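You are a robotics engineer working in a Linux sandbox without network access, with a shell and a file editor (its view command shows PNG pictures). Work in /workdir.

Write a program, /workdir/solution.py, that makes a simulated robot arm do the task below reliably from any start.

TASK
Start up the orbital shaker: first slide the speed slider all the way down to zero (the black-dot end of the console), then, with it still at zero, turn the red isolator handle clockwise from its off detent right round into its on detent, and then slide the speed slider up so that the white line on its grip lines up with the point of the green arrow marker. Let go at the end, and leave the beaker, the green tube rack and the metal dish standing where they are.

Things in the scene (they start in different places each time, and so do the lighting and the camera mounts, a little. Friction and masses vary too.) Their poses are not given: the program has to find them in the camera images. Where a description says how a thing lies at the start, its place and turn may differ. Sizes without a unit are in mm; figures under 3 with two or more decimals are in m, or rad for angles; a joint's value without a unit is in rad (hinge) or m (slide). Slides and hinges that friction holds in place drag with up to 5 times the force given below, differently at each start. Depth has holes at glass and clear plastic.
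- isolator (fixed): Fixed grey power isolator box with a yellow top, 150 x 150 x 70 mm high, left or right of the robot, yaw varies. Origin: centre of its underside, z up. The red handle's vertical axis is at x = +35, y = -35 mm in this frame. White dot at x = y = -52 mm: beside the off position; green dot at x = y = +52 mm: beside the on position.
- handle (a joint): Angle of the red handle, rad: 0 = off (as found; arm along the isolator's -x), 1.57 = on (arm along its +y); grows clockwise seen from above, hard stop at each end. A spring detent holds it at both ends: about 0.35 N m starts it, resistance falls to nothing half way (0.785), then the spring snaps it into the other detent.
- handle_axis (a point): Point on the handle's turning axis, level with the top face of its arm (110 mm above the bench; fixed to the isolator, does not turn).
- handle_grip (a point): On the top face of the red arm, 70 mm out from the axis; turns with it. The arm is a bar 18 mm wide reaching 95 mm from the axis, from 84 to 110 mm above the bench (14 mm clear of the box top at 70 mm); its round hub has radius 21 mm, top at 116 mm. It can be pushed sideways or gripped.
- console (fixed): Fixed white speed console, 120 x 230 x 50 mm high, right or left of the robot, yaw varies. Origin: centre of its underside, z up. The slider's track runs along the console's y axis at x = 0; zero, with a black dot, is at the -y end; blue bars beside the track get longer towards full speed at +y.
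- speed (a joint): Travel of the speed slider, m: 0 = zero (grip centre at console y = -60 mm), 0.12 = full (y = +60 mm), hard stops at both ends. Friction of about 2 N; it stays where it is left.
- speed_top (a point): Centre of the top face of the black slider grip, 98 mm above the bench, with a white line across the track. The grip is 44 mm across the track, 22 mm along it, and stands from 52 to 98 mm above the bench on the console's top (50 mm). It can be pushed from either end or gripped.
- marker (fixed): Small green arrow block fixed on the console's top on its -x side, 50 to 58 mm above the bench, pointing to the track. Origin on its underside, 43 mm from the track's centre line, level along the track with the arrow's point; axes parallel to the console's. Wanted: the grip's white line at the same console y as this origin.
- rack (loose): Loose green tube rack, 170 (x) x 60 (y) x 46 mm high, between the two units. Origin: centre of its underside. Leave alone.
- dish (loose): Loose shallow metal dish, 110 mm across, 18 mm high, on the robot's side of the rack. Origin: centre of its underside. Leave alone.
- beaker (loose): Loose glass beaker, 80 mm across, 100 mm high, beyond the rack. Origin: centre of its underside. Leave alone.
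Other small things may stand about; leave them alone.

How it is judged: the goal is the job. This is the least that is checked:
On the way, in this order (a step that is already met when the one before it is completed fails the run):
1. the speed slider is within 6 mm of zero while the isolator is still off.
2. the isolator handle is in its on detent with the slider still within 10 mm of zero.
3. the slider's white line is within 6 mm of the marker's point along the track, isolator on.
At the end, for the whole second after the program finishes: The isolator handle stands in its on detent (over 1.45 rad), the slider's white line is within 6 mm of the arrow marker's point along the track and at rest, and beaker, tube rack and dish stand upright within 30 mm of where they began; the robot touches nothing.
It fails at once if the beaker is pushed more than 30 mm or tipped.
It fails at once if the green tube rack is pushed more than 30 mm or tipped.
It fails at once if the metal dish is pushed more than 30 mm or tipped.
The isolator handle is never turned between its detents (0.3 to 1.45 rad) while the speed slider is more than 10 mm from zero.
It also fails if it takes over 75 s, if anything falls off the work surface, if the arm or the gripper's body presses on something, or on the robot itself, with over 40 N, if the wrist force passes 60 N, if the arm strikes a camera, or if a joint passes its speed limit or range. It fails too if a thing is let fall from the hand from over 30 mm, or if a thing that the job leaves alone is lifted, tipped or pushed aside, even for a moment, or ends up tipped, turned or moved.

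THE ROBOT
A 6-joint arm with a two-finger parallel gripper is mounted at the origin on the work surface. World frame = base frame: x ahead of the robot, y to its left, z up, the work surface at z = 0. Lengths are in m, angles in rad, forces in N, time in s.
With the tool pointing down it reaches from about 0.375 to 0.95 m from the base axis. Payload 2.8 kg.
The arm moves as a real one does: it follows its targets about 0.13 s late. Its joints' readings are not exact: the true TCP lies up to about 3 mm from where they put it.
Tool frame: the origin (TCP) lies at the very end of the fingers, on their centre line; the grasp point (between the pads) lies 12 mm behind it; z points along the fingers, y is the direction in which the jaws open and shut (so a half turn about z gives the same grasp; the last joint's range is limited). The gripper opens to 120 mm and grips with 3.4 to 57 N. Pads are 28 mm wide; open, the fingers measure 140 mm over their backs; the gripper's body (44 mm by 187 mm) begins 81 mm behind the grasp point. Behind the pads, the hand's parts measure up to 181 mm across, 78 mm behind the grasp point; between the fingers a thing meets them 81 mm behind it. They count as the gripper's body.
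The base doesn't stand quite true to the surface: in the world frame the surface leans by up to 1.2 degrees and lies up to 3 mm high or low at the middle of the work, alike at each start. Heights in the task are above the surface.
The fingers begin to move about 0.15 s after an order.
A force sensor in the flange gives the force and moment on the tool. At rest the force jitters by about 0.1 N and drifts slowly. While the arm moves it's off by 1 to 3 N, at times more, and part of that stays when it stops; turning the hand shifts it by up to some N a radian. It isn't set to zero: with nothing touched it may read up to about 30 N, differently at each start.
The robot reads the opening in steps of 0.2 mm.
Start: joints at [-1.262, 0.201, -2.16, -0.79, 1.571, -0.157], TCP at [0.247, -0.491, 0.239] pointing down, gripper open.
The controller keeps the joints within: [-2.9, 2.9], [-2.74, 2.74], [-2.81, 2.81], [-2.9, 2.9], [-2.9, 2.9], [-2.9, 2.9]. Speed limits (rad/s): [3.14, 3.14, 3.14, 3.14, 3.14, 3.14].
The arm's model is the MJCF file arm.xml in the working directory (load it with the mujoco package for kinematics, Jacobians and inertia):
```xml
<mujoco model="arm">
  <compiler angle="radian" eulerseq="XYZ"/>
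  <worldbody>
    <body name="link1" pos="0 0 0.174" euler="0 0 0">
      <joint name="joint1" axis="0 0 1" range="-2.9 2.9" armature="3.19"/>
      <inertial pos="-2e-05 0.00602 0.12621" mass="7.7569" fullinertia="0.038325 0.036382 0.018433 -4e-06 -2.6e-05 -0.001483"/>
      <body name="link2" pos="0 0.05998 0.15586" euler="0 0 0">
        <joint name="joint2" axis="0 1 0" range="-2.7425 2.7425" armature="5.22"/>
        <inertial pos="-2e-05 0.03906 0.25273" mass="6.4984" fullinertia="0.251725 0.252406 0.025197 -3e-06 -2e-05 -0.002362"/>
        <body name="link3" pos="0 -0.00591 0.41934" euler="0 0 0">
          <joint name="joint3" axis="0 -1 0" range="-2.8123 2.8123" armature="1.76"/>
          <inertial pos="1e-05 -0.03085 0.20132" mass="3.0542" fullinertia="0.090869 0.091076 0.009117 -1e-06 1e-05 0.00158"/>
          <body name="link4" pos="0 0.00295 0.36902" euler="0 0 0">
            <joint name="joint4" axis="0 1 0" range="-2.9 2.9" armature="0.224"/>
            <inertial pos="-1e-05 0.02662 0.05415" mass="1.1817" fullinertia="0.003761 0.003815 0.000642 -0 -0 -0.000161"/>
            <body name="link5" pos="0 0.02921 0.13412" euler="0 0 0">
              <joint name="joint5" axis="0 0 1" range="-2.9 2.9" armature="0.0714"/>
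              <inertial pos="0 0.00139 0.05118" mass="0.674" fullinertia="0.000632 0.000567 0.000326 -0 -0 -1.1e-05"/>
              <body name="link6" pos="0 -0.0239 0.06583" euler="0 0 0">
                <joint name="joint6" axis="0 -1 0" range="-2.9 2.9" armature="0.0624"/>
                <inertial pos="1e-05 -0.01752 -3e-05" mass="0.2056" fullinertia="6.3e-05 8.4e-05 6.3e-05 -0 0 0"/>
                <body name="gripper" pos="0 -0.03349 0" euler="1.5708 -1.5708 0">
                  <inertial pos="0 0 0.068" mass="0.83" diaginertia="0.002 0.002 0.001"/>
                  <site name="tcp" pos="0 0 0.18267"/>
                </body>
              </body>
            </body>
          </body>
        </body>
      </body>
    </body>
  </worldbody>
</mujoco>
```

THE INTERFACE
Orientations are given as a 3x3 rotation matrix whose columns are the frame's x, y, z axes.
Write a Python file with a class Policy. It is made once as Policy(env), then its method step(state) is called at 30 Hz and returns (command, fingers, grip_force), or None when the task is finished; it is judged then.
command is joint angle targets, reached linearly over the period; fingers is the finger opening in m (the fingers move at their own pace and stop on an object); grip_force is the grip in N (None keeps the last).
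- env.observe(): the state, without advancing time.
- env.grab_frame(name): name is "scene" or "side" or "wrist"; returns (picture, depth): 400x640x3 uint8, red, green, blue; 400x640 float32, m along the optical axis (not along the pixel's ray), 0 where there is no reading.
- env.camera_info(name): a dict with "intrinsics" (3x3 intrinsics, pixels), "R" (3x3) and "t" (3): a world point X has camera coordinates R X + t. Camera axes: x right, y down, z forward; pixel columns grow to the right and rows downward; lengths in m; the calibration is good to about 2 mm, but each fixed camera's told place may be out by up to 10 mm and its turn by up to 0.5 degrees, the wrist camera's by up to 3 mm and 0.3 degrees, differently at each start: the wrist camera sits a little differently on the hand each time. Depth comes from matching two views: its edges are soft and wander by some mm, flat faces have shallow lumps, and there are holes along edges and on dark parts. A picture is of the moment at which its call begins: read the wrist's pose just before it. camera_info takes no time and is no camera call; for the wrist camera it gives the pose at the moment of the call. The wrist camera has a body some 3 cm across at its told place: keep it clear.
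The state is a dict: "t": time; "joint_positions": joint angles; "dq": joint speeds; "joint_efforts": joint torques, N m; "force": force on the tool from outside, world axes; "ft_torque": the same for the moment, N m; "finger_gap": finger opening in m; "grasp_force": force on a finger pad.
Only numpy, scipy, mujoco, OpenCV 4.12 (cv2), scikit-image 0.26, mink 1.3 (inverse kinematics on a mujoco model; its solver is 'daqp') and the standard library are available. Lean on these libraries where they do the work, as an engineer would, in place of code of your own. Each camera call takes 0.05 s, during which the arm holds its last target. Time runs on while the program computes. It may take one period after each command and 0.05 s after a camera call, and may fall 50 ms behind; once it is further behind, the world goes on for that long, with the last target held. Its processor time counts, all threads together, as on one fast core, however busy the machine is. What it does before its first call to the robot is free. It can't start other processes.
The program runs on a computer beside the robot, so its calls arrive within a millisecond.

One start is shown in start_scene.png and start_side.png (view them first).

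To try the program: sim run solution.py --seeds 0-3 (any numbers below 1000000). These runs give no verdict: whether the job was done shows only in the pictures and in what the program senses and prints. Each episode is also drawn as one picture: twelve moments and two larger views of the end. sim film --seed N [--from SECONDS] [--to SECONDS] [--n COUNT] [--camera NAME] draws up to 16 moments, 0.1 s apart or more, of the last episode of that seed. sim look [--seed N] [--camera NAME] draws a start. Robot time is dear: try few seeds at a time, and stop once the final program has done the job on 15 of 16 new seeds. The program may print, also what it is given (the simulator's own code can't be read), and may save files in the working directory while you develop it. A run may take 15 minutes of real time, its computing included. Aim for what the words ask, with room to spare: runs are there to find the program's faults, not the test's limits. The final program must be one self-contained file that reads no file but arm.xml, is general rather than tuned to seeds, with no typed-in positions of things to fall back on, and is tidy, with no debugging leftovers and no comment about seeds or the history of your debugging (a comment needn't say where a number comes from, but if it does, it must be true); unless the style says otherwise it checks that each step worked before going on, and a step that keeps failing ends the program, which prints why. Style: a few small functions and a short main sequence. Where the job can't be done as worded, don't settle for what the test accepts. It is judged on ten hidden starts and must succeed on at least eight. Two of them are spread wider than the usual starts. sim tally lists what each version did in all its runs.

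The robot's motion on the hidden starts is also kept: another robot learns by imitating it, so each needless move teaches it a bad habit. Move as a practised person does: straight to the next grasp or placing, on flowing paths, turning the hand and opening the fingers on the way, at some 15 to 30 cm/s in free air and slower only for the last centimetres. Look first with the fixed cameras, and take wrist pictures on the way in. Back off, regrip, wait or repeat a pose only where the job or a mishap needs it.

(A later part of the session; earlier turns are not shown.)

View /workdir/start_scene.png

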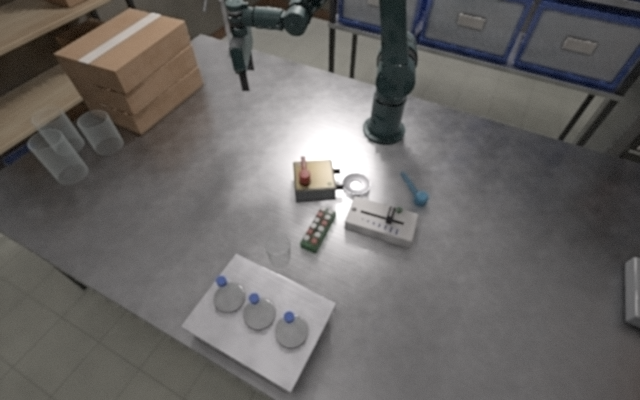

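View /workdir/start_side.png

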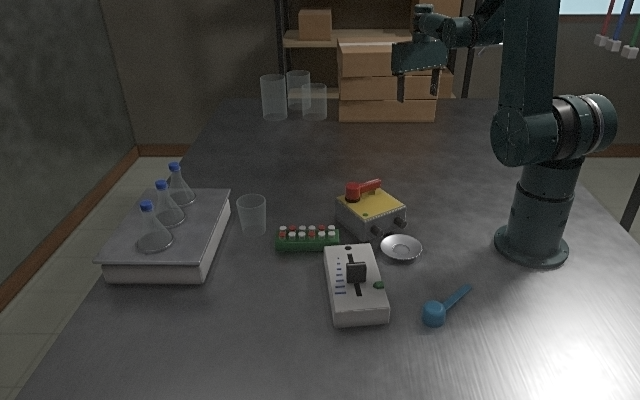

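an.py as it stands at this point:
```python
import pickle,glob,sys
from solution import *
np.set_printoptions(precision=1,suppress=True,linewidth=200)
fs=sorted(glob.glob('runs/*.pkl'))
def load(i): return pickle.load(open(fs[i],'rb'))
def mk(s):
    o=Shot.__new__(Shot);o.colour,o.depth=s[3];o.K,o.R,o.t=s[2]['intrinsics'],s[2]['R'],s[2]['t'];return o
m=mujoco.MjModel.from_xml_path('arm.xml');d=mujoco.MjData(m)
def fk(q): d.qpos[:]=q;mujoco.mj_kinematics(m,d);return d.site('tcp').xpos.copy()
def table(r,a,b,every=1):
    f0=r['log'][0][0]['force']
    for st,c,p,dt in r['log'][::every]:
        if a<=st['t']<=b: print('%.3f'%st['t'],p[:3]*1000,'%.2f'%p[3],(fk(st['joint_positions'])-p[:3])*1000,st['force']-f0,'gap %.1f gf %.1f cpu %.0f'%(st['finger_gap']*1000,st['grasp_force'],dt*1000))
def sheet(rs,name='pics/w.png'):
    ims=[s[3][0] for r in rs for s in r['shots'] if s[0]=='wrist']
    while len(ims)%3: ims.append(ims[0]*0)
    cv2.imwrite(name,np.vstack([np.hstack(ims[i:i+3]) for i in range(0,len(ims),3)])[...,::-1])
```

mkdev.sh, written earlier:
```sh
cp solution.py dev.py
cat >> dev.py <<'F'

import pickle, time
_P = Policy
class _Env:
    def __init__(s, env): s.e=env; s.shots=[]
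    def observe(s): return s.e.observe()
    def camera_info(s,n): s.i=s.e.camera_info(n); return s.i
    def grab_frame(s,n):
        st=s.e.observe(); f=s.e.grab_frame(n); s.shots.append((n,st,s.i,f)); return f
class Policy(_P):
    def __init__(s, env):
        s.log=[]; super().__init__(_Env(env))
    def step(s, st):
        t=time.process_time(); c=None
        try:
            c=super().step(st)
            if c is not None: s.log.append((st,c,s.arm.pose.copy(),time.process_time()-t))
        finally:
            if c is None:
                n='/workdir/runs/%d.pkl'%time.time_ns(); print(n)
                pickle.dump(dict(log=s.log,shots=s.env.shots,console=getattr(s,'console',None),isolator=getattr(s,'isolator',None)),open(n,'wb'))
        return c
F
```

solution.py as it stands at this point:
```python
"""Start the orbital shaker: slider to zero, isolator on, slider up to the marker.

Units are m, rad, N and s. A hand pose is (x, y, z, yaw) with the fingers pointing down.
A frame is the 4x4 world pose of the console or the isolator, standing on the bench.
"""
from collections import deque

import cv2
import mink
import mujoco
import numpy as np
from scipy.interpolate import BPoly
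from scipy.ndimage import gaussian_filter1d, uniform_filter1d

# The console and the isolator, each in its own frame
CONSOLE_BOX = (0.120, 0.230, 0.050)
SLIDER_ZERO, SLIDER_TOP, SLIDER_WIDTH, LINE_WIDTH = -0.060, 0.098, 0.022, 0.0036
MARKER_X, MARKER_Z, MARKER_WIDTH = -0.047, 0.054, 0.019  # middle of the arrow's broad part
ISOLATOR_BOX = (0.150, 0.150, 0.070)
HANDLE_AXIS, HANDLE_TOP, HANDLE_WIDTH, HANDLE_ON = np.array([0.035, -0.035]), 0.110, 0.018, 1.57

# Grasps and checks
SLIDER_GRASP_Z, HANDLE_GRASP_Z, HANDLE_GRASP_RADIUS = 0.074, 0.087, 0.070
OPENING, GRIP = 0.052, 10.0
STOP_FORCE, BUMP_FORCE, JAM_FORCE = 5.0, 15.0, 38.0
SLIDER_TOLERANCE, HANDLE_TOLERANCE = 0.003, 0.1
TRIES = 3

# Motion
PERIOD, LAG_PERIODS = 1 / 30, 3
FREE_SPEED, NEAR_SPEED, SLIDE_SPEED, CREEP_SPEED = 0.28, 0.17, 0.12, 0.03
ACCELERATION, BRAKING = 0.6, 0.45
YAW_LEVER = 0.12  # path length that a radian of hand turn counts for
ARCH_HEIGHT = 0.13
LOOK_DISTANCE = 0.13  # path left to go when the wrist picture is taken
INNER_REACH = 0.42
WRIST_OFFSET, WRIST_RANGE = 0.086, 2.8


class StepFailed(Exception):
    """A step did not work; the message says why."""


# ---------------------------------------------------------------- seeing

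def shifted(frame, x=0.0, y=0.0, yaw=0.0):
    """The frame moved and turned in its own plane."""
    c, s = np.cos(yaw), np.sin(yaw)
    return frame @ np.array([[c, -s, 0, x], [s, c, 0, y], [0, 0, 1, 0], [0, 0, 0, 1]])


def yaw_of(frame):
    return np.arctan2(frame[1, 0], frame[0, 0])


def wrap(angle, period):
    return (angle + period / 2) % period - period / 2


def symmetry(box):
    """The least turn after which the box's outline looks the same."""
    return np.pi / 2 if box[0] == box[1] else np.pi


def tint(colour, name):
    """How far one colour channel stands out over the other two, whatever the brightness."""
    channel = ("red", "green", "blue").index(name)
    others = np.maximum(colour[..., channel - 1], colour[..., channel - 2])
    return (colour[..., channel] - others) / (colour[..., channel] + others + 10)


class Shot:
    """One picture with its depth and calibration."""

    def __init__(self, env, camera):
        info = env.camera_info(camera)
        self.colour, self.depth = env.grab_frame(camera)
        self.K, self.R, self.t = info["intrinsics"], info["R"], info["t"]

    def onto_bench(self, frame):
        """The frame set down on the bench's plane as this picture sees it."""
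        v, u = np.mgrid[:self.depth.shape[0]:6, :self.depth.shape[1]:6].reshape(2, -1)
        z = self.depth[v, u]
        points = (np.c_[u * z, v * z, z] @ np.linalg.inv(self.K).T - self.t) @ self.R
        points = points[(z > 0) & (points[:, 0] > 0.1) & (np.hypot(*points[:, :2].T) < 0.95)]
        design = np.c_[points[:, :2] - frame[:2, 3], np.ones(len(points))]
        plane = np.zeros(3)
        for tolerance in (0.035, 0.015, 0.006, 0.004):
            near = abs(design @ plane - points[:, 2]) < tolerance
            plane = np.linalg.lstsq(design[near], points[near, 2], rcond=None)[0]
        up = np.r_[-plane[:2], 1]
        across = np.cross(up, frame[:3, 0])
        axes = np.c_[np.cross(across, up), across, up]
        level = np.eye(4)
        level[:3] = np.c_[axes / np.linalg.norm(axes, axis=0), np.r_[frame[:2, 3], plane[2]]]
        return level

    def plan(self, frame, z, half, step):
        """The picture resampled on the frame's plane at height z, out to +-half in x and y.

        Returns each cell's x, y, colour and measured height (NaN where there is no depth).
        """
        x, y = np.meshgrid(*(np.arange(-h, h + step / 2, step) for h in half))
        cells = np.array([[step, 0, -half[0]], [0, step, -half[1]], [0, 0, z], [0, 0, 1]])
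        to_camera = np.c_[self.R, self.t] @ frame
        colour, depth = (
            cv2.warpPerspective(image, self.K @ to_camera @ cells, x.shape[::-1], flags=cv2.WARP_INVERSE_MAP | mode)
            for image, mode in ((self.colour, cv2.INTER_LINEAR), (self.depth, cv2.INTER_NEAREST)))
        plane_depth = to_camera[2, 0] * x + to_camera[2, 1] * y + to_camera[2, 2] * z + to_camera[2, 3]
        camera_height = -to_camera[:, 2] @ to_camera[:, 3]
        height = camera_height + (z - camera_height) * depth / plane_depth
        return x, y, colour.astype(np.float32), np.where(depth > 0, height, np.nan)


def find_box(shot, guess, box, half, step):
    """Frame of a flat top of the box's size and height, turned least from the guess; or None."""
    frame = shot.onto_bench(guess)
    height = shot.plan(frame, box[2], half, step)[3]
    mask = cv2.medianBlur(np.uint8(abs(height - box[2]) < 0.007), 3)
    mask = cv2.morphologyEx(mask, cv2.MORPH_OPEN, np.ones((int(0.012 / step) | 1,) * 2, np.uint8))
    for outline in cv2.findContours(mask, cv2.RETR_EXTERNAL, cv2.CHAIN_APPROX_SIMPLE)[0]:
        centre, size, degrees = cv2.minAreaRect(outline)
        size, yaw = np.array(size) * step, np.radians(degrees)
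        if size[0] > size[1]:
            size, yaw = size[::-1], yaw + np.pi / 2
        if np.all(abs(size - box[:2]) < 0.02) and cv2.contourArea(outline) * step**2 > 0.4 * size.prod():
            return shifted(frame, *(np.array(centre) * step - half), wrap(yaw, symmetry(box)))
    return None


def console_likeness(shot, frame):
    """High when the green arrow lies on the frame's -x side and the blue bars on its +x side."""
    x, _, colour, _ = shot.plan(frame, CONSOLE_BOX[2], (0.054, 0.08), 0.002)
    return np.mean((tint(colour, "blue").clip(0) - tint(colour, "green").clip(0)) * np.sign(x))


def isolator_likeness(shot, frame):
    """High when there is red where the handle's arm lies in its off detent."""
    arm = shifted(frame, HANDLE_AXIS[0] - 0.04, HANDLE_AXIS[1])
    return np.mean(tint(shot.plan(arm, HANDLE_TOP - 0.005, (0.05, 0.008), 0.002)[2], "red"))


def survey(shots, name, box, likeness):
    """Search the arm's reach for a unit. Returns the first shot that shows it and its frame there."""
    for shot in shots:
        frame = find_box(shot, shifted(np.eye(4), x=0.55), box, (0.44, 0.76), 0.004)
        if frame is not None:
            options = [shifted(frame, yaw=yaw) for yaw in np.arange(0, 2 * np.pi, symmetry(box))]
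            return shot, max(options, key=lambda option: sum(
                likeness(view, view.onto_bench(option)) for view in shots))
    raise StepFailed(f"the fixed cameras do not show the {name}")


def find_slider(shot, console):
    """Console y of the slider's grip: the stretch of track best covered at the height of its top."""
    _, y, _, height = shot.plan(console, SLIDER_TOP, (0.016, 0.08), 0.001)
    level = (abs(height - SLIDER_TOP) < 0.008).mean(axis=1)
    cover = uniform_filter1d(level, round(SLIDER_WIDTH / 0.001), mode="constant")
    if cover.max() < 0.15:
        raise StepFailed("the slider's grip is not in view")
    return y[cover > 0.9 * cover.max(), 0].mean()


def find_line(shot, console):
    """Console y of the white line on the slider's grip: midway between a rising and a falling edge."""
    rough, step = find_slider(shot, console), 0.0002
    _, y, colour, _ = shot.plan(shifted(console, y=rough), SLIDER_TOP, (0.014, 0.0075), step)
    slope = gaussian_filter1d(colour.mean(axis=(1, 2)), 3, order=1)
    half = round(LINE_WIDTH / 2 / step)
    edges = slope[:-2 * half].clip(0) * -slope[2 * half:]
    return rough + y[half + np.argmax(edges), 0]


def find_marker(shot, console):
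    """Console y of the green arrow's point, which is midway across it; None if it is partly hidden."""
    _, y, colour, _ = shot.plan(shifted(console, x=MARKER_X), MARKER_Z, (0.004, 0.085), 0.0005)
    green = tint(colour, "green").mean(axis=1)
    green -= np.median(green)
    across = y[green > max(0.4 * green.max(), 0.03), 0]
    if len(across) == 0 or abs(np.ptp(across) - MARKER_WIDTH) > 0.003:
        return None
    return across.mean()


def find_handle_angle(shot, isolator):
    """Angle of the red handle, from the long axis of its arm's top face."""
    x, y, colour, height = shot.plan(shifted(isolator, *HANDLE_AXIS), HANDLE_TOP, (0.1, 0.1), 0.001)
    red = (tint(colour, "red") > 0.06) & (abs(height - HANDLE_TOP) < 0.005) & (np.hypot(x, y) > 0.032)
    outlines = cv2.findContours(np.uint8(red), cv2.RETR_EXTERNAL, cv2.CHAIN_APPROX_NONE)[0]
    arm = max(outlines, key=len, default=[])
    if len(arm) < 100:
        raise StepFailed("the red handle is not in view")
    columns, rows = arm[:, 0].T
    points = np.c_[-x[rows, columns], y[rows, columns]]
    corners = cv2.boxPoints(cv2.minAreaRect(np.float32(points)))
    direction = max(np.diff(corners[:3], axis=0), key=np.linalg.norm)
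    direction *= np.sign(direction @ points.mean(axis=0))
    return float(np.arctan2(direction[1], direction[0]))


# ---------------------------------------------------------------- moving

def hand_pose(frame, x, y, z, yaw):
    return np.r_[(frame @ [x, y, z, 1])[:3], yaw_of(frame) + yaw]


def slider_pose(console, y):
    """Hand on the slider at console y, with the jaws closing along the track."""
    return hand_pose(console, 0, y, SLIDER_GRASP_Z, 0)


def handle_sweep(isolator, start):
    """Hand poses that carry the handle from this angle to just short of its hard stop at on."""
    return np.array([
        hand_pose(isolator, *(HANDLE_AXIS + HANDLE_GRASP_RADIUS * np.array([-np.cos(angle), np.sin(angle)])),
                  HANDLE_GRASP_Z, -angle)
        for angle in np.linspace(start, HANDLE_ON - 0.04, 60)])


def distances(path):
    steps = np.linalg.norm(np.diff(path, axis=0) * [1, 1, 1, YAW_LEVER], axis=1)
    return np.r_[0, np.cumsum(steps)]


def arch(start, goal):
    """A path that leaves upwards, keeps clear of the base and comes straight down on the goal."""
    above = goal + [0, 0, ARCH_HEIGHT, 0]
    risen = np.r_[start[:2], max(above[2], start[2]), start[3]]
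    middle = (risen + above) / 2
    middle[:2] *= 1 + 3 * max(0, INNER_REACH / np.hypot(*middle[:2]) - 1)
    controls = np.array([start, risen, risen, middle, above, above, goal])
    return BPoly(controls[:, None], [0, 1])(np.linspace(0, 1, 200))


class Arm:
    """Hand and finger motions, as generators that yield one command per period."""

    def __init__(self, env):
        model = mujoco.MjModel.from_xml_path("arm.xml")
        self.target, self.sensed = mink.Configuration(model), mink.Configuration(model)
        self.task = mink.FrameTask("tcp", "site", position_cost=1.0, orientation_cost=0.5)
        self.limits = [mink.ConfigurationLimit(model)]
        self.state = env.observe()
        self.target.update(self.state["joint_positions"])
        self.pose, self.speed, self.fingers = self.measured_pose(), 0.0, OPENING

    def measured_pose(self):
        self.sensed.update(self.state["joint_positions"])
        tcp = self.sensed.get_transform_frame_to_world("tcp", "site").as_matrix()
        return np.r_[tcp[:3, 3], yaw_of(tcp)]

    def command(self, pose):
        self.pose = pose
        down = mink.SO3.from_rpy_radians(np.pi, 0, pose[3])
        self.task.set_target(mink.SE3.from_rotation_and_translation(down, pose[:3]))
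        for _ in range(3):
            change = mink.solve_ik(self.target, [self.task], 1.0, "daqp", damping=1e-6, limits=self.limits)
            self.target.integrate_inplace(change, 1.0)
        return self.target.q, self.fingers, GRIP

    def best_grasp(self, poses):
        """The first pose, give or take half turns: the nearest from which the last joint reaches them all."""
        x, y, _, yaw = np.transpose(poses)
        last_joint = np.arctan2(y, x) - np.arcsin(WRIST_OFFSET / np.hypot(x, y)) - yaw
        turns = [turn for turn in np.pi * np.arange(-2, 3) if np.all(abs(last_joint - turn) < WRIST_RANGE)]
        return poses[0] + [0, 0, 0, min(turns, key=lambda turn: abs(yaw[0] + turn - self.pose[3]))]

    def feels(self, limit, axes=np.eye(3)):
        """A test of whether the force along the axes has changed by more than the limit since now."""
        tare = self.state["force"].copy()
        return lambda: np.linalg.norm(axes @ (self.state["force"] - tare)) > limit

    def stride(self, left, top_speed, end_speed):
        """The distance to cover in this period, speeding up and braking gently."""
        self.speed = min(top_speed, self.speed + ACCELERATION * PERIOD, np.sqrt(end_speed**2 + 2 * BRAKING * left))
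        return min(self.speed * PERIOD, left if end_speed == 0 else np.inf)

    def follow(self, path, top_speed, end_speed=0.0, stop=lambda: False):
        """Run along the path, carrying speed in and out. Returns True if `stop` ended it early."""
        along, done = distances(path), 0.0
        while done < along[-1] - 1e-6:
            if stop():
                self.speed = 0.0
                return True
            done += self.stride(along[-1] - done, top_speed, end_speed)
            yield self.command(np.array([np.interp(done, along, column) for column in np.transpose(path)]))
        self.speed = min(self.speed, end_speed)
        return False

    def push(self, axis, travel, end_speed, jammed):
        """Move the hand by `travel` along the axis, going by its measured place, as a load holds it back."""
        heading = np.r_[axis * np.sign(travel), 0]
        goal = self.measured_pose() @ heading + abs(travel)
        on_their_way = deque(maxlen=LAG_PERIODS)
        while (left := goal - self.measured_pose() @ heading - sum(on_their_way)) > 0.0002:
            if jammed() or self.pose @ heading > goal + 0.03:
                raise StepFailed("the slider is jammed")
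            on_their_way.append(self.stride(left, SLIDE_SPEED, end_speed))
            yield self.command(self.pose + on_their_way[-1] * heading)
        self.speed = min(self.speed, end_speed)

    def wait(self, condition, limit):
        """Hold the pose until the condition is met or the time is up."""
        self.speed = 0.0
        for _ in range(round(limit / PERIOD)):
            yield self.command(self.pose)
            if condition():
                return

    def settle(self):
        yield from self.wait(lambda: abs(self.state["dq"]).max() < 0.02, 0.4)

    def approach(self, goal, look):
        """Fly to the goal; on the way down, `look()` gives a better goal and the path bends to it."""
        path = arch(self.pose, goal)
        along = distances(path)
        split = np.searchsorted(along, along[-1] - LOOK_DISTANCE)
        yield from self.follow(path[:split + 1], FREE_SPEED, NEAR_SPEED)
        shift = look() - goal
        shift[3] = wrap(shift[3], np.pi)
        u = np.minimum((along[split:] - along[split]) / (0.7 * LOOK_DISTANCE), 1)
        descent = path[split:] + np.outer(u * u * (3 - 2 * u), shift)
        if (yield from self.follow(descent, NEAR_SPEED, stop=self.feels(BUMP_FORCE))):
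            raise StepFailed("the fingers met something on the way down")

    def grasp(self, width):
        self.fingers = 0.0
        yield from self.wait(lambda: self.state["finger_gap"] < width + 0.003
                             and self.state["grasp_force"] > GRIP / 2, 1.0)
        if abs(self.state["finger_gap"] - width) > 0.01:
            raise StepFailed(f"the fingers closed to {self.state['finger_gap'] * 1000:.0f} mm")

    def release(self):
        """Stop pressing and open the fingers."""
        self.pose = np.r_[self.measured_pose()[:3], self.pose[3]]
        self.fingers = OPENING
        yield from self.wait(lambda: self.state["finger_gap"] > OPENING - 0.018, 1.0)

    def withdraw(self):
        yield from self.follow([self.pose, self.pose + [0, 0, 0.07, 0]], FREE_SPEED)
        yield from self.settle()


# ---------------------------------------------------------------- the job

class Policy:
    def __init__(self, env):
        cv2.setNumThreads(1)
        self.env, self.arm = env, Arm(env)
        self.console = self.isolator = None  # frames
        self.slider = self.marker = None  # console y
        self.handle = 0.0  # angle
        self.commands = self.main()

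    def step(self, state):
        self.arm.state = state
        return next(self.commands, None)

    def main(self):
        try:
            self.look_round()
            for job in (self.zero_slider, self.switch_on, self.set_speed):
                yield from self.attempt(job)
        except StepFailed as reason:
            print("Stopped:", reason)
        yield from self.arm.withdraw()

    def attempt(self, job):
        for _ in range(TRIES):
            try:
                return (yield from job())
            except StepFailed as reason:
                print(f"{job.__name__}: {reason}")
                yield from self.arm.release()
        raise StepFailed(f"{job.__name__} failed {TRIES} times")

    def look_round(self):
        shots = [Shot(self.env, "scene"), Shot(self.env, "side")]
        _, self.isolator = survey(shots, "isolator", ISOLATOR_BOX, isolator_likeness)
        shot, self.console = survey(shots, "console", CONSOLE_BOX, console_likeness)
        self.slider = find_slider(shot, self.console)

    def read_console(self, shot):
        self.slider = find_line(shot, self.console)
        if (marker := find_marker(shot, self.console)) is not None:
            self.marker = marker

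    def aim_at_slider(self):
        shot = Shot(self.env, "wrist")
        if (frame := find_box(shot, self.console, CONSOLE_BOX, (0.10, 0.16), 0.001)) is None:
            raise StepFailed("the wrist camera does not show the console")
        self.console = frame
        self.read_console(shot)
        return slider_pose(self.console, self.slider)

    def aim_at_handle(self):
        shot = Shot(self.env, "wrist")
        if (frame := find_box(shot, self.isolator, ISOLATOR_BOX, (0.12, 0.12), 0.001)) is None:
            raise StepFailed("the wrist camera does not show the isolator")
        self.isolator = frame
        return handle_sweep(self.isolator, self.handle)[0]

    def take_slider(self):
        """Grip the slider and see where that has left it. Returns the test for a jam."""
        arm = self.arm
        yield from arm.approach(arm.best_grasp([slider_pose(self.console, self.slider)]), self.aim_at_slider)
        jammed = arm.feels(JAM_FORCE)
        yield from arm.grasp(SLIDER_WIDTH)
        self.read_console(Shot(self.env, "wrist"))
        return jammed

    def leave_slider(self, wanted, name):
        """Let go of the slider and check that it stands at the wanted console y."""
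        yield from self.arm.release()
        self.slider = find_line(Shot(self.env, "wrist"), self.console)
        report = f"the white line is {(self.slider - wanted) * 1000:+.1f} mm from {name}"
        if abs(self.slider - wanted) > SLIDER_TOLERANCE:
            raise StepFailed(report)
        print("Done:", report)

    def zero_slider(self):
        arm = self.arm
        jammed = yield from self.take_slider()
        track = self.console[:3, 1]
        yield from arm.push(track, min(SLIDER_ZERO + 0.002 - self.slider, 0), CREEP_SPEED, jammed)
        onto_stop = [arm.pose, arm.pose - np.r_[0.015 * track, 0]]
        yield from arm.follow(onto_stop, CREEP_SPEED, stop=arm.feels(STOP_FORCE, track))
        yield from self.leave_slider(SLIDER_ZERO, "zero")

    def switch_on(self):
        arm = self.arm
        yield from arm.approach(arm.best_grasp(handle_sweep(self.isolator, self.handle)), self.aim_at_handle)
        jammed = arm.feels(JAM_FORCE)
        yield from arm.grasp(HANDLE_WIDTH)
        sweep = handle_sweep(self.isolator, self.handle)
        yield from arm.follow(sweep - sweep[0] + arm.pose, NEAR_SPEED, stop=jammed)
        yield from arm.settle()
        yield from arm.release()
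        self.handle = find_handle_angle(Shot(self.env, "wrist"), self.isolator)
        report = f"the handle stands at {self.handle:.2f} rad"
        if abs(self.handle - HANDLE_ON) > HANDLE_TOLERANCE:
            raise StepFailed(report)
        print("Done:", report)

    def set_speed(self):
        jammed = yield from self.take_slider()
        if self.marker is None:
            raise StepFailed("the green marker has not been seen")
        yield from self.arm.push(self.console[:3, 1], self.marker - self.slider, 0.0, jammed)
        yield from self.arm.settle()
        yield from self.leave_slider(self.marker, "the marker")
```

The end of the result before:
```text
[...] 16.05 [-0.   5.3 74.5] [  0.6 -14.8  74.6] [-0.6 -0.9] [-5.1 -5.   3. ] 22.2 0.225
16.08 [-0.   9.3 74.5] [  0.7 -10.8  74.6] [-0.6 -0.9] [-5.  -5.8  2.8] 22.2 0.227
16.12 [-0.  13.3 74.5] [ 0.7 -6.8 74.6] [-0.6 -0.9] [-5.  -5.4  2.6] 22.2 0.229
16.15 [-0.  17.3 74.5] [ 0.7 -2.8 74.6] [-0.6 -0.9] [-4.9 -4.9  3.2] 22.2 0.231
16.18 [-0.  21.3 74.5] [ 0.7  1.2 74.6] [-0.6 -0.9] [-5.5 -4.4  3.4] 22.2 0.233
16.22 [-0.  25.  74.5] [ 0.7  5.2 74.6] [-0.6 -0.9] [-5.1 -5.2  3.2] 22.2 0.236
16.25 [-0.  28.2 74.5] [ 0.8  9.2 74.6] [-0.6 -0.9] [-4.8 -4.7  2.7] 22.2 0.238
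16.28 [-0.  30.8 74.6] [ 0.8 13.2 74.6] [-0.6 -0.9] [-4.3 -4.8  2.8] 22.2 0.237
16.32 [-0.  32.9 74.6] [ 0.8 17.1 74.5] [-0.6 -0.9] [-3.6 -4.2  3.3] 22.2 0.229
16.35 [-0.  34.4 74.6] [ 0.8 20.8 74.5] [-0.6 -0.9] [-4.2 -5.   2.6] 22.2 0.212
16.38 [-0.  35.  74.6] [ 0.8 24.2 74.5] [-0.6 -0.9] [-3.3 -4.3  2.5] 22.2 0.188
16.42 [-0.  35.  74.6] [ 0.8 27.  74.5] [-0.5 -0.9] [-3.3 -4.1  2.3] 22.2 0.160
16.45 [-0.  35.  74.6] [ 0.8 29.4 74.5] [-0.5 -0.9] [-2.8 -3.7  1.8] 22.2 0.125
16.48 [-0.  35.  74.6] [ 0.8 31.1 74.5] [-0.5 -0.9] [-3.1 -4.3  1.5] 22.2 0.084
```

```bash
cd /workdir; cat >> an.py <<'E'
def tab(r,a,b,e=1,key='console'):
    F=r[key];f0=None
    for st,c,p,dt in r['log'][::e]:
        if a<=st['t']<=b:
            if f0 is None:f0=st['force']
            m_=fk(st['joint_positions'])
            print('%.2f'%st['t'],(p[:3]-F[:3,3])@F[:3,:3]*1e3,(m_-F[:3,3])@F[:3,:3]*1e3,(st['force']-f0)@F[:3,:3],'%.1f'%(st['finger_gap']*1e3),'%.3f'%abs(st['dq']).max(),(st['joint_positions']-c[0])*1e3)
E
python - <<'E'
from an import *
r=load(5);tab(r,4.6,6.4,2);print();tab(r,16.45,16.9);print();tab(load(2),4.6,6.7,3);print();tab(load(4),13.6,15.4,2)
E
```

View /workdir/pics/film_20_0.png

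```text
4.62 [ 0.5 38.4 74.2] [-0.3 37.6 74.4] [0. 0. 0.] 52.1 0.043 [-0.3 -1.9 -1.3  3.7  0.   1. ]
4.68 [ 0.5 38.4 74.2] [ 0.4 38.2 74.8] [0.2 0.4 0.1] 45.9 0.023 [-0.1 -1.4 -0.4  1.5  0.   0.8]
4.75 [ 0.5 38.4 74.2] [ 0.8 38.5 75.2] [0.3 0.7 0.4] 30.1 0.005 [-0.1 -1.5  0.1  0.5  0.   0.6]
4.87 [ 0.5 36.4 74.2] [ 1.2 37.2 75. ] [-2.2 -6.3  5.3] 22.2 0.048 [ 2.1 -0.1  3.6  3.5 -4.5  3.3]
4.93 [ 0.5 31.7 74.2] [ 1.2 37.3 75.1] [-3.1 -4.9  4. ] 22.2 0.028 [ 7.3  3.7 13.4  9.5 -2.7  8.6]
5.00 [ 0.5 24.4 74.2] [ 1.2 37.4 75.1] [-3.5 -6.7  3.4] 22.2 0.044 [16.9  9.7 28.  17.1 -4.2 15.7]
5.07 [ 0.5 16.4 74.2] [ 1.1 37.2 75.1] [1.1 1.7 0.2] 22.2 0.188 [25.3 15.9 40.2 19.3  0.4 21.2]
5.13 [ 0.5  8.4 74.2] [ 1.1 33.9 75.1] [ 5.   9.  -0.3] 22.2 0.235 [30.  19.6 45.4 16.4  4.3 23.2]
5.20 [ 0.5  0.4 74.2] [ 1.1 26.3 75.1] [2.  8.1 2.4] 22.0 0.239 [30.3 19.5 45.4 16.8  6.2 24.1]
5.27 [ 0.5 -7.6 74.2] [ 1.  18.6 75.1] [2.4 8.4 1.3] 22.0 0.236 [31.1 19.1 45.  16.8  6.1 24.7]
5.33 [  0.5 -15.6  74.2] [ 1.  10.6 75.1] [0.9 7.6 2.3] 22.0 0.232 [31.5 18.6 44.2 16.8  6.5 25.1]
5.40 [  0.5 -23.6  74.2] [ 1.   2.7 75.1] [0.8 7.2 2.7] 22.0 0.230 [31.9 18.1 43.6 16.7  6.9 25.5]
5.47 [  0.5 -31.6  74.2] [ 1.  -5.2 75.2] [0.2 7.9 3.2] 22.0 0.225 [32.4 17.6 42.9 16.6  7.3 25.8]
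5.53 [  0.5 -39.6  74.2] [  0.9 -13.   75.2] [0.6 8.1 3.9] 22.0 0.222 [32.8 17.2 42.2 16.4  8.  26.1]
5.60 [  0.5 -47.6  74.2] [  0.9 -20.9  75.2] [-1.1  8.6  3.5] 22.0 0.217 [33.3 16.7 41.5 16.2  8.5 26.4]
5.67 [  0.5 -55.6  74.2] [  0.9 -28.8  75.2] [-1.   7.4  4.3] 22.0 0.213 [33.7 16.3 40.8 16.1  9.  26.7]
5.73 [  0.5 -63.3  74.2] [  0.9 -36.6  75.2] [-2.   8.6  5.2] 22.0 0.210 [33.6 15.6 39.4 15.5  9.5 26.4]
5.80 [  0.5 -68.9  74.2] [  0.8 -44.5  75.3] [-2.2  7.8  5.3] 22.0 0.202 [30.7 13.8 34.9 12.9 10.  23.4]
5.87 [  0.5 -72.4  74.2] [  0.8 -52.   75.3] [-3.   7.6  6.5] 22.0 0.175 [25.2 11.1 27.9  8.8 10.4 18. ]
5.93 [  0.5 -74.4  74.2] [  0.8 -58.   75.3] [-3.9  7.2  7.1] 22.0 0.127 [19.5  8.5 21.   4.7 10.5 12.6]
6.00 [  0.5 -76.4  74.2] [  0.8 -62.1  75.3] [-5.1  6.3  7.8] 22.0 0.078 [16.5  7.2 17.5  2.7 10.6  9.7]
6.07 [  0.7 -63.1  75.3] [  0.7 -63.1  75.3] [ 1.2 13.5  1.2] 22.0 0.076 [ -5.9   1.2  -7.7 -17.6  15.6 -13.4]
6.13 [  0.7 -63.1  75.3] [  0.6 -63.2  75.3] [ 4.2 17.8 -3.6] 22.2 0.024 [ -7.5   1.1  -9.1 -19.6  19.7 -15.1]
6.20 [  0.7 -63.1  75.3] [  0.6 -62.9  75.3] [ 0.4  6.8 -2. ] 22.0 0.180 [ -3.8   1.3  -7.  -16.6  10.8  -9.7]
6.27 [  0.7 -63.1  75.3] [  1.5 -63.5  75.6] [-0.4  0.7  0.3] 28.2 0.063 [ -2.    0.9  -3.7 -11.4   2.4  -6.7]
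6.38 [  0.7 -63.1  77.3] [  1.2 -63.3  75.2] [-0.3  0.4 -0.2] 49.1 0.037 [ -1.3   5.8  -1.4 -10.4   1.6  -2.8]

16.45 [-0.  35.  74.6] [ 0.8 29.4 74.5] [0. 0. 0.] 22.2 0.125 [ -5.7  -3.1 -11.2 -11.2  -5.1  -8. ]
16.48 [-0.  35.  74.6] [ 0.8 31.1 74.5] [-0.3 -0.6 -0.3] 22.2 0.084 [-3.6 -1.7 -7.8 -9.3 -5.1 -6.1]
16.52 [-0.  35.  74.6] [ 0.8 32.2 74.5] [-0.4 -0.2  0.1] 22.2 0.049 [-2.3 -0.8 -5.6 -8.  -5.1 -4.8]
16.55 [-0.  35.  74.6] [ 0.9 32.7 74.5] [-0.6 -0.1  0.4] 22.2 0.025 [-1.7 -0.3 -4.4 -7.3 -5.  -4. ]
16.58 [ 0.9 33.  74.5] [ 0.9 33.  74.5] [-0.4 -0.5  0.6] 22.2 0.013 [ 1.7  0.5 -1.9 -5.5 -4.9 -0.5]
16.62 [ 0.9 33.  74.5] [ 0.9 33.1 74.5] [-0.4 -0.1  0.9] 22.2 0.006 [ 1.9  0.6 -1.6 -5.2 -4.9 -0.2]
16.65 [ 0.9 33.  74.5] [ 0.9 33.1 74.5] [-0.3 -0.2  0.7] 22.2 0.004 [ 1.9  0.6 -1.5 -5.1 -4.9 -0.2]
16.68 [ 0.9 33.  74.5] [ 0.9 33.1 74.5] [-0.5 -0.2  0.8] 22.2 0.003 [ 1.8  0.6 -1.6 -5.2 -4.7 -0.2]
16.72 [ 0.9 33.  74.5] [ 0.9 33.1 74.5] [-0.5  0.   0.8] 22.2 0.005 [ 1.8  0.6 -1.6 -5.2 -4.7 -0.2]
16.75 [ 0.9 33.  74.5] [ 0.7 33.6 74.5] [ 1.7  3.1 -2.2] 23.3 0.161 [ 1.9  0.7 -1.4 -5.5 -3.1 -0.8]
16.78 [ 0.9 33.  74.5] [ 0.8 35.  75. ] [ 3.6  6.5 -2.1] 28.4 0.030 [ 2.4  1.  -0.1 -6.4  0.4 -0.9]
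16.82 [ 0.7 35.5 75.6] [ 0.7 35.5 75.6] [ 2.4  6.6 -1. ] 35.7 0.026 [ -0.3   0.6  -4.9 -11.7   0.8  -4.1]
16.90 [ 0.7 35.5 76.3] [ 0.8 34.6 74.9] [ 3.8  5.7 -2.1] 49.1 0.025 [ -1.1   2.6  -5.2 -12.6   0.2  -4.1]

4.65 [ 0.5 39.8 73.9] [-0.7 39.1 73.7] [0. 0. 0.] 52.1 0.061 [ 0.2 -1.7 -0.5  6.1  0.   1.2]
4.75 [ 0.5 39.8 73.9] [ 0.2 39.8 74. ] [0.  1.  0.5] 45.9 0.026 [ 0.2 -0.6  0.2  1.9  0.   0.8]
4.85 [ 0.5 39.1 73.9] [ 1.  38.6 74.2] [ 1.  -7.9  3.2] 22.2 0.181 [ 0.8 -0.5  1.2  2.5 -5.2  1.2]
5.00 [ 0.5 33.1 73.9] [ 1.  38.8 74.3] [-3.4 -5.1  4. ] 22.2 0.024 [ 7.5  4.6 14.   9.9 -2.7  7.9]
5.10 [ 0.5 21.8 73.9] [ 1.  38.9 74.3] [-1.8 -2.9  1.6] 22.2 0.124 [21.6 13.8 35.4 19.8 -2.8 18.1]
5.20 [ 0.5  9.8 73.9] [ 0.9 35.  74.3] [ 4.8  9.1 -2. ] 22.0 0.240 [29.8 20.2 45.6 17.2  3.8 22.8]
5.30 [ 0.5 -2.2 73.9] [ 1.  23.3 74.3] [3.1 7.8 0. ] 22.0 0.234 [30.5 19.6 45.2 17.7  4.7 24. ]
5.40 [  0.5 -14.2  73.9] [ 1.  11.4 74.4] [2.  7.6 0.5] 22.0 0.233 [31.  19.  44.4 17.7  5.5 24.6]
5.50 [  0.5 -26.2  73.9] [ 1.  -0.4 74.4] [1.7 7.6 0.8] 22.0 0.230 [31.5 18.4 43.4 17.5  6.3 25.1]
5.60 [  0.5 -38.2  73.9] [  1.  -12.3  74.4] [0.7 8.9 0.7] 22.0 0.223 [32.2 17.7 42.4 17.2  6.7 25.7]
5.70 [  0.5 -49.6  73.9] [  1.1 -24.2  74.5] [0.4 7.8 1.2] 22.0 0.216 [32.  16.7 40.4 16.3  7.2 25.3]
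5.80 [  0.5 -56.6  73.9] [  1.1 -35.9  74.5] [0.1 7.9 2. ] 22.0 0.193 [25.7 13.2 31.4 11.   7.8 19.1]
5.90 [  0.5 -58.9  73.9] [  1.1 -45.1  74.5] [-1.5  7.8  3.3] 22.0 0.117 [16.1  8.6 19.3  3.8  8.   9.9]
6.00 [  0.5 -60.9  73.9] [  1.1 -49.6  74.6] [-1.8  6.8  3.4] 22.0 0.049 [12.6  6.9 14.9  1.2  7.9  6.4]
6.10 [  0.5 -62.9  73.9] [  1.1 -51.9  74.6] [-1.1  7.9  3.2] 22.0 0.035 [12.3  6.7 14.3  0.6  8.   5.7]
6.20 [  0.5 -64.9  73.9] [  1.1 -53.8  74.6] [-1.5  8.   3.3] 22.0 0.033 [12.3  6.7 14.2  0.4  8.   5.6]
6.30 [  0.5 -66.9  73.9] [  1.1 -55.8  74.6] [-1.3  7.7  2.9] 22.0 0.033 [12.4  6.7 14.1  0.4  8.   5.6]
6.40 [  0.5 -68.9  73.9] [  1.1 -57.8  74.6] [-1.5  7.8  3.7] 22.0 0.034 [12.4  6.6 14.1  0.4  8.1  5.6]
6.50 [  1.1 -59.1  74.6] [  1.1 -59.8  74.6] [-0.9  7.3  3.4] 22.0 0.034 [ -4.    0.7  -7.  -14.7   8.2  -4. ]
6.60 [  1.1 -59.1  74.6] [  1.2 -60.1  74.6] [-4.8  1.2  5.2] 22.0 0.088 [ -2.9   0.6  -6.4 -13.4   3.9  -4.2]
6.70 [  1.1 -59.1  74.6] [  1.8 -59.7  74.6] [-0.9  0.1  0.2] 35.5 0.047 [-1.8  1.2 -2.6 -8.3  1.2 -3.4]

13.60 [  0.  -59.2  74. ] [ -0.5 -58.9  73.8] [0. 0. 0.] 52.1 0.048 [-0.3 -0.8  0.2  3.9  0.6  0.1]
13.67 [  0.  -59.2  74. ] [  0.  -59.3  74.1] [0.5 0.2 0.5] 50.9 0.029 [-0.2 -0.3  0.5  1.3  0.6  0.1]
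13.73 [  0.  -59.2  74. ] [  0.4 -59.6  74.6] [0.7 0.1 0.9] 38.5 0.006 [-0.3 -0.5  0.7  0.   0.6  0.1]
13.80 [  0.  -58.6  74. ] [  0.1 -59.8  74.4] [-1.6 -5.  -0.3] 22.0 0.087 [-1.   0.3  1.7  0.3 -0.9 -0.9]
13.92 [  0.  -55.3  74. ] [  0.1 -59.8  74.4] [ 0.3 -1.7 -0. ] 22.0 0.018 [-4.8  2.7  7.9  4.4 -0.5 -4.6]
13.98 [  0.  -49.3  74. ] [  0.1 -59.8  74.4] [ 0.  -0.9 -0.7] 22.0 0.030 [-11.7   6.9  18.5  10.5  -0.2 -10.4]
14.05 [  0.  -41.3  74. ] [  0.1 -59.8  74.4] [ 1.6 -3.2 -3.7] 22.0 0.117 [-20.6  12.6  31.1  15.7  -0.7 -16.8]
14.12 [  0.  -33.2  74. ] [  0.1 -57.1  74.4] [ 2.2 -6.8  2.2] 22.0 0.168 [-26.2  16.8  37.7  14.2  -2.4 -20. ]
14.18 [  0.  -25.2  74. ] [  0.2 -50.2  74.3] [-0.3 -5.5  4.9] 22.2 0.199 [-27.3  17.5  38.7  14.   -3.7 -21.2]
14.25 [  0.  -17.2  74. ] [  0.2 -42.6  74.4] [ 0.1 -5.9  4.4] 22.2 0.204 [-28.1  17.3  38.5  14.1  -3.8 -21.9]
14.32 [ 0.  -9.2 74. ] [  0.2 -34.6  74.4] [-1.1 -5.5  5.3] 22.2 0.202 [-28.4  16.8  37.9  14.   -4.2 -22.3]
14.38 [ 0.  -1.2 74. ] [  0.2 -26.7  74.4] [-1.4 -6.5  5.2] 22.2 0.199 [-28.8  16.5  37.2  13.9  -4.4 -22.7]
14.45 [ 0.   6.8 74. ] [  0.2 -18.8  74.4] [-1.5 -5.6  4.9] 22.2 0.194 [-29.2  16.1  36.6  13.6  -5.  -22.9]
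14.52 [ 0.  14.8 74. ] [  0.2 -10.9  74.4] [-1.6 -5.2  5.5] 22.2 0.189 [-29.5  15.7  35.9  13.4  -5.3 -23.3]
14.58 [ 0.  22.8 74. ] [ 0.2 -2.9 74.4] [-1.5 -5.5  4.6] 22.2 0.186 [-29.9  15.3  35.2  13.1  -5.6 -23.5]
14.65 [ 0.  30.8 74. ] [ 0.2  5.  74.5] [-2.6 -5.7  5.7] 22.2 0.181 [-30.3  15.   34.5  12.9  -6.  -23.9]
14.72 [ 0.  38.3 74. ] [ 0.2 12.9 74.5] [-3.  -6.   6.2] 22.2 0.178 [-30.1  14.3  33.1  12.2  -6.4 -23.5]
14.78 [ 0.  43.7 74. ] [ 0.2 20.9 74.5] [-3.2 -5.6  6.9] 22.2 0.173 [-27.   12.7  28.9   9.7  -6.8 -20.4]
14.85 [ 0.  46.9 74. ] [ 0.2 28.3 74.5] [-4.2 -5.2  6.7] 22.2 0.144 [-21.5  10.2  22.6   6.1  -7.1 -15.3]
14.92 [ 0.  46.9 74. ] [ 0.2 34.2 74.5] [-4.4 -5.5  6.9] 22.2 0.102 [-13.8   7.1  14.4   1.2  -7.2  -7.8]
14.98 [ 0.  46.9 74. ] [ 0.2 37.9 74.5] [-5.3 -4.1  7.8] 22.2 0.045 [-9.   5.1  9.4 -1.6 -7.2 -3.3]
15.05 [ 0.2 39.  74.5] [ 0.2 39.  74.5] [-4.7 -5.1  8.1] 22.2 0.014 [  2.8   1.6  -3.5 -11.   -7.2   8.7]
15.12 [ 0.2 39.  74.5] [ 0.2 39.2 74.5] [-4.9 -4.8  7.8] 22.2 0.004 [  3.    1.5  -3.7 -11.2  -7.1   9. ]
15.18 [ 0.2 39.  74.5] [ 0.2 39.1 74.5] [-4.7 -2.5  8.9] 22.2 0.064 [  2.3   1.5  -3.8 -11.1  -5.5   7.5]
15.25 [ 0.2 39.  74.5] [ 0.5 39.9 73.7] [ 0.1 -1.1  0.4] 28.4 0.059 [  2.1   2.8  -3.1 -10.1  -1.6   6. ]
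15.37 [ 0.2 39.  76.5] [ 0.6 39.9 73.8] [ 0.2 -0.   0.4] 49.1 0.035 [  1.8   7.1  -1.7 -11.5  -0.7   2.9]
```

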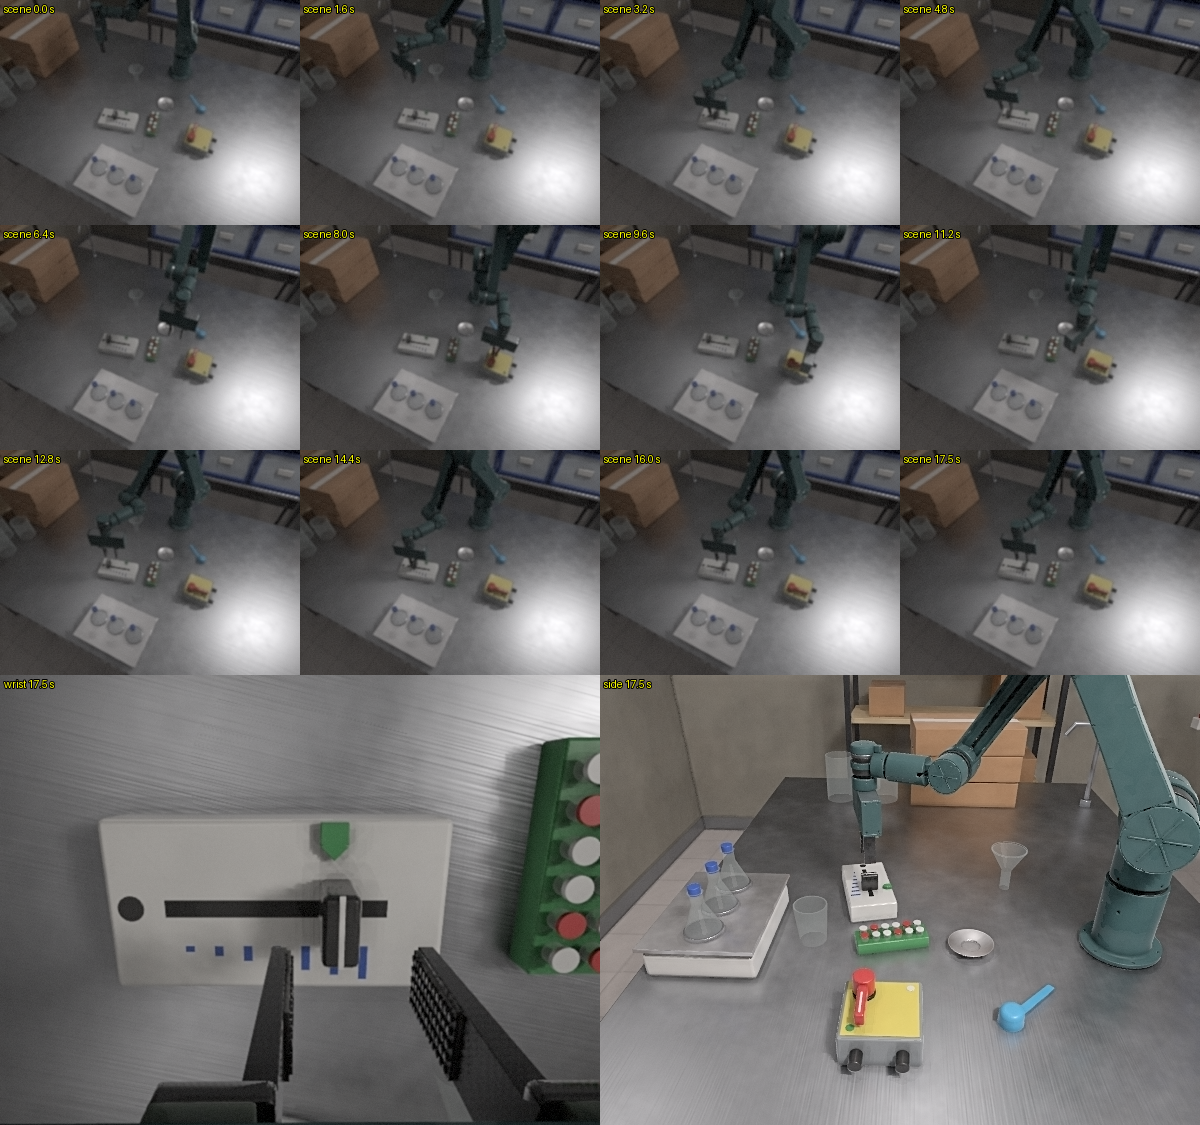

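```bash
cd /workdir; python - <<'E'
s=open('solution.py').read()
def rep(a,b):
    global s
    assert a in s,a
    s=s.replace(a,b)
rep("PERIOD, LAG_PERIODS = 1 / 30, 3\n","PERIOD = 1 / 30\nLAG_PERIODS = 5  # a little more than the arm's lag, so that a push stops short rather than overshoots\n")
rep('''        while (left := goal - self.measured_pose() @ heading - sum(on_their_way)) > 0.0002:
''','''        while (left := goal - self.measured_pose() @ heading) > 0.0005:
''')
rep("self.stride(left, SLIDE_SPEED","self.stride(max(left - sum(on_their_way), 0), SLIDE_SPEED")
rep("SLIDER_ZERO + 0.002 - self.slider","SLIDER_ZERO + 0.003 - self.slider")
rep('''        yield from self.arm.settle()
        yield from self.leave_slider(self.marker''','''        yield from self.leave_slider(self.marker''')
a=s.index('    def best_grasp');b=s.index('    def feels')
s=s[:a]+s[b:]
rep('def distances(path):','''def within_wrist_range(poses):
    """The first pose, with half turns added only if the last joint could not reach all the poses without."""
    x, y, _, yaw = np.transpose(poses)
    last_joint = np.arctan2(y, x) - np.arcsin(WRIST_OFFSET / np.hypot(x, y)) - yaw
    turns = [turn for turn in np.pi * np.arange(-2, 3) if np.all(abs(last_joint - turn) < WRIST_RANGE)]
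    return poses[0] + [0, 0, 0, min(turns, key=abs)]


def distances(path):''')
s=s.replace('arm.best_grasp','within_wrist_range')
open('solution.py','w').write(s)
E
cat > t3.py <<'E'
from solution import *
np.set_printoptions(precision=2,suppress=True)
class E:
    def observe(s): return dict(joint_positions=np.array([-1.262,.201,-2.16,-.79,1.571,-.157]))
rng=np.random.default_rng(0);out=[]
for k in range(150):
    sg=rng.choice([-1,1])
    C=shifted(np.eye(4),rng.uniform(.39,.7),sg*rng.uniform(.13,.42),rng.uniform(-.9,.9))
    I=shifted(np.eye(4),rng.uniform(.39,.7),-sg*rng.uniform(.1,.42),rng.uniform(-1,1))
    a=Arm(E());Q=[];P=[];err=0
    def go(path):
        global err
        for q,_,_ in a.follow(path,FREE_SPEED):
            Q.append(q);P.append(a.pose);err=max(err,np.linalg.norm(a.target.get_transform_frame_to_world('tcp','site').translation()-a.pose[:3]))
    go(arch(a.pose,within_wrist_range([slider_pose(C,.03)])))
    a.command(a.pose);go([a.pose,np.r_[slider_pose(C,-.06)[:3],a.pose[3]]])
    sw=handle_sweep(I,0);g=within_wrist_range(sw);go(arch(a.pose,g));go(sw-sw[0]+g)
    go(arch(a.pose,within_wrist_range([slider_pose(C,-.06)])))
    Q=np.array(Q);P=np.array(P);r=np.hypot(*P[:,:2].T)
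    out.append(np.r_[err*1e3,abs(Q).max(0),abs(np.diff(Q,axis=0)).max()*30,r.min(),r[P[:,2]<.1].min(),g[3]-sw[0,3]])
out=np.array(out);print(out.max(0),out.min(0),(out[:,-1]!=0).sum(),sep='\n');print(out[np.argsort(out[:,-3])[:12]])
E
python t3.py; bash mkdev.sh; sim run dev.py --seeds 1-4
```

```text
[0.   1.26 0.98 2.75 1.7  1.57 2.76 2.38 0.55 0.69 3.14]
[0.   1.26 0.58 2.16 0.99 1.57 0.86 1.95 0.37 0.37 0.  ]
1
[[0.   1.26 0.68 2.75 1.7  1.57 1.74 2.32 0.37 0.37 0.  ]
 [0.   1.26 0.92 2.74 1.7  1.57 2.54 2.02 0.37 0.37 0.  ]
 [0.   1.26 0.67 2.68 1.62 1.57 1.2  2.38 0.4  0.4  0.  ]
 [0.   1.26 0.72 2.63 1.63 1.57 1.4  2.24 0.4  0.41 0.  ]
 [0.   1.26 0.84 2.55 1.15 1.57 1.38 2.23 0.4  0.61 0.  ]
 [0.   1.26 0.85 2.54 0.99 1.57 1.43 2.21 0.4  0.69 0.  ]
 [0.   1.26 0.71 2.57 1.53 1.57 1.6  2.2  0.4  0.45 0.  ]
 [0.   1.26 0.59 2.61 1.6  1.57 1.25 2.31 0.4  0.42 0.  ]
 [0.   1.26 0.77 2.54 1.29 1.57 1.24 2.28 0.41 0.54 0.  ]
 [0.   1.26 0.8  2.54 1.1  1.57 1.48 2.19 0.41 0.65 0.  ]
 [0.   1.26 0.77 2.54 1.23 1.57 1.7  2.19 0.41 0.57 0.  ]
 [0.   1.26 0.68 2.56 1.53 1.57 1.53 2.24 0.41 0.45 0.  ]]
seed 1: ran (19.5 s)
  peaks (forces smoothed over 0.04 s; joint_speed as a share of its limit): {'wrist_N': 18.75, 'joint_speed': 0.45}
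  printed:
    Done: the white line is -0.3 mm from zero
    Done: the handle stands at 1.57 rad
    Done: the white line is -0.5 mm from the marker
    /workdir/runs/1799214897924904908.pkl
seed 2: ran (17.8 s)
  peaks (forces smoothed over 0.04 s; joint_speed as a share of its limit): {'wrist_N': 17.84, 'joint_speed': 0.42}
  printed:
    Done: the white line is -0.1 mm from zero
    Done: the handle stands at 1.57 rad
    Done: the white line is -0.3 mm from the marker
    /workdir/runs/1799214902811122604.pkl
seed 3: ran (17.83 s)
  peaks (forces smoothed over 0.04 s; joint_speed as a share of its limit): {'wrist_N': 18.95, 'joint_speed': 0.46}
  printed:
    Done: the white line is -0.7 mm from zero
    Done: the handle stands at 1.57 rad
    Done: the white line is -0.4 mm from the marker
    /workdir/runs/1799214897340136080.pkl
seed 4: ran (18.23 s)
  peaks (forces smoothed over 0.04 s; joint_speed as a share of its limit): {'wrist_N': 21.54, 'joint_speed': 0.43}
  printed:
    Done: the white line is -1.1 mm from zero
    Done: the handle stands at 1.57 rad
    Done: the white line is -0.0 mm from the marker
    /workdir/runs/1799214897254364568.pkl
seed 1 drawn, picture: /workdir/pics/film_24_1.png
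seed 2 drawn, picture: /workdir/pics/film_24_2.png
seed 3 drawn, picture: /workdir/pics/film_24_3.png
seed 4 drawn, picture: /workdir/pics/film_24_4.png
4 run
```

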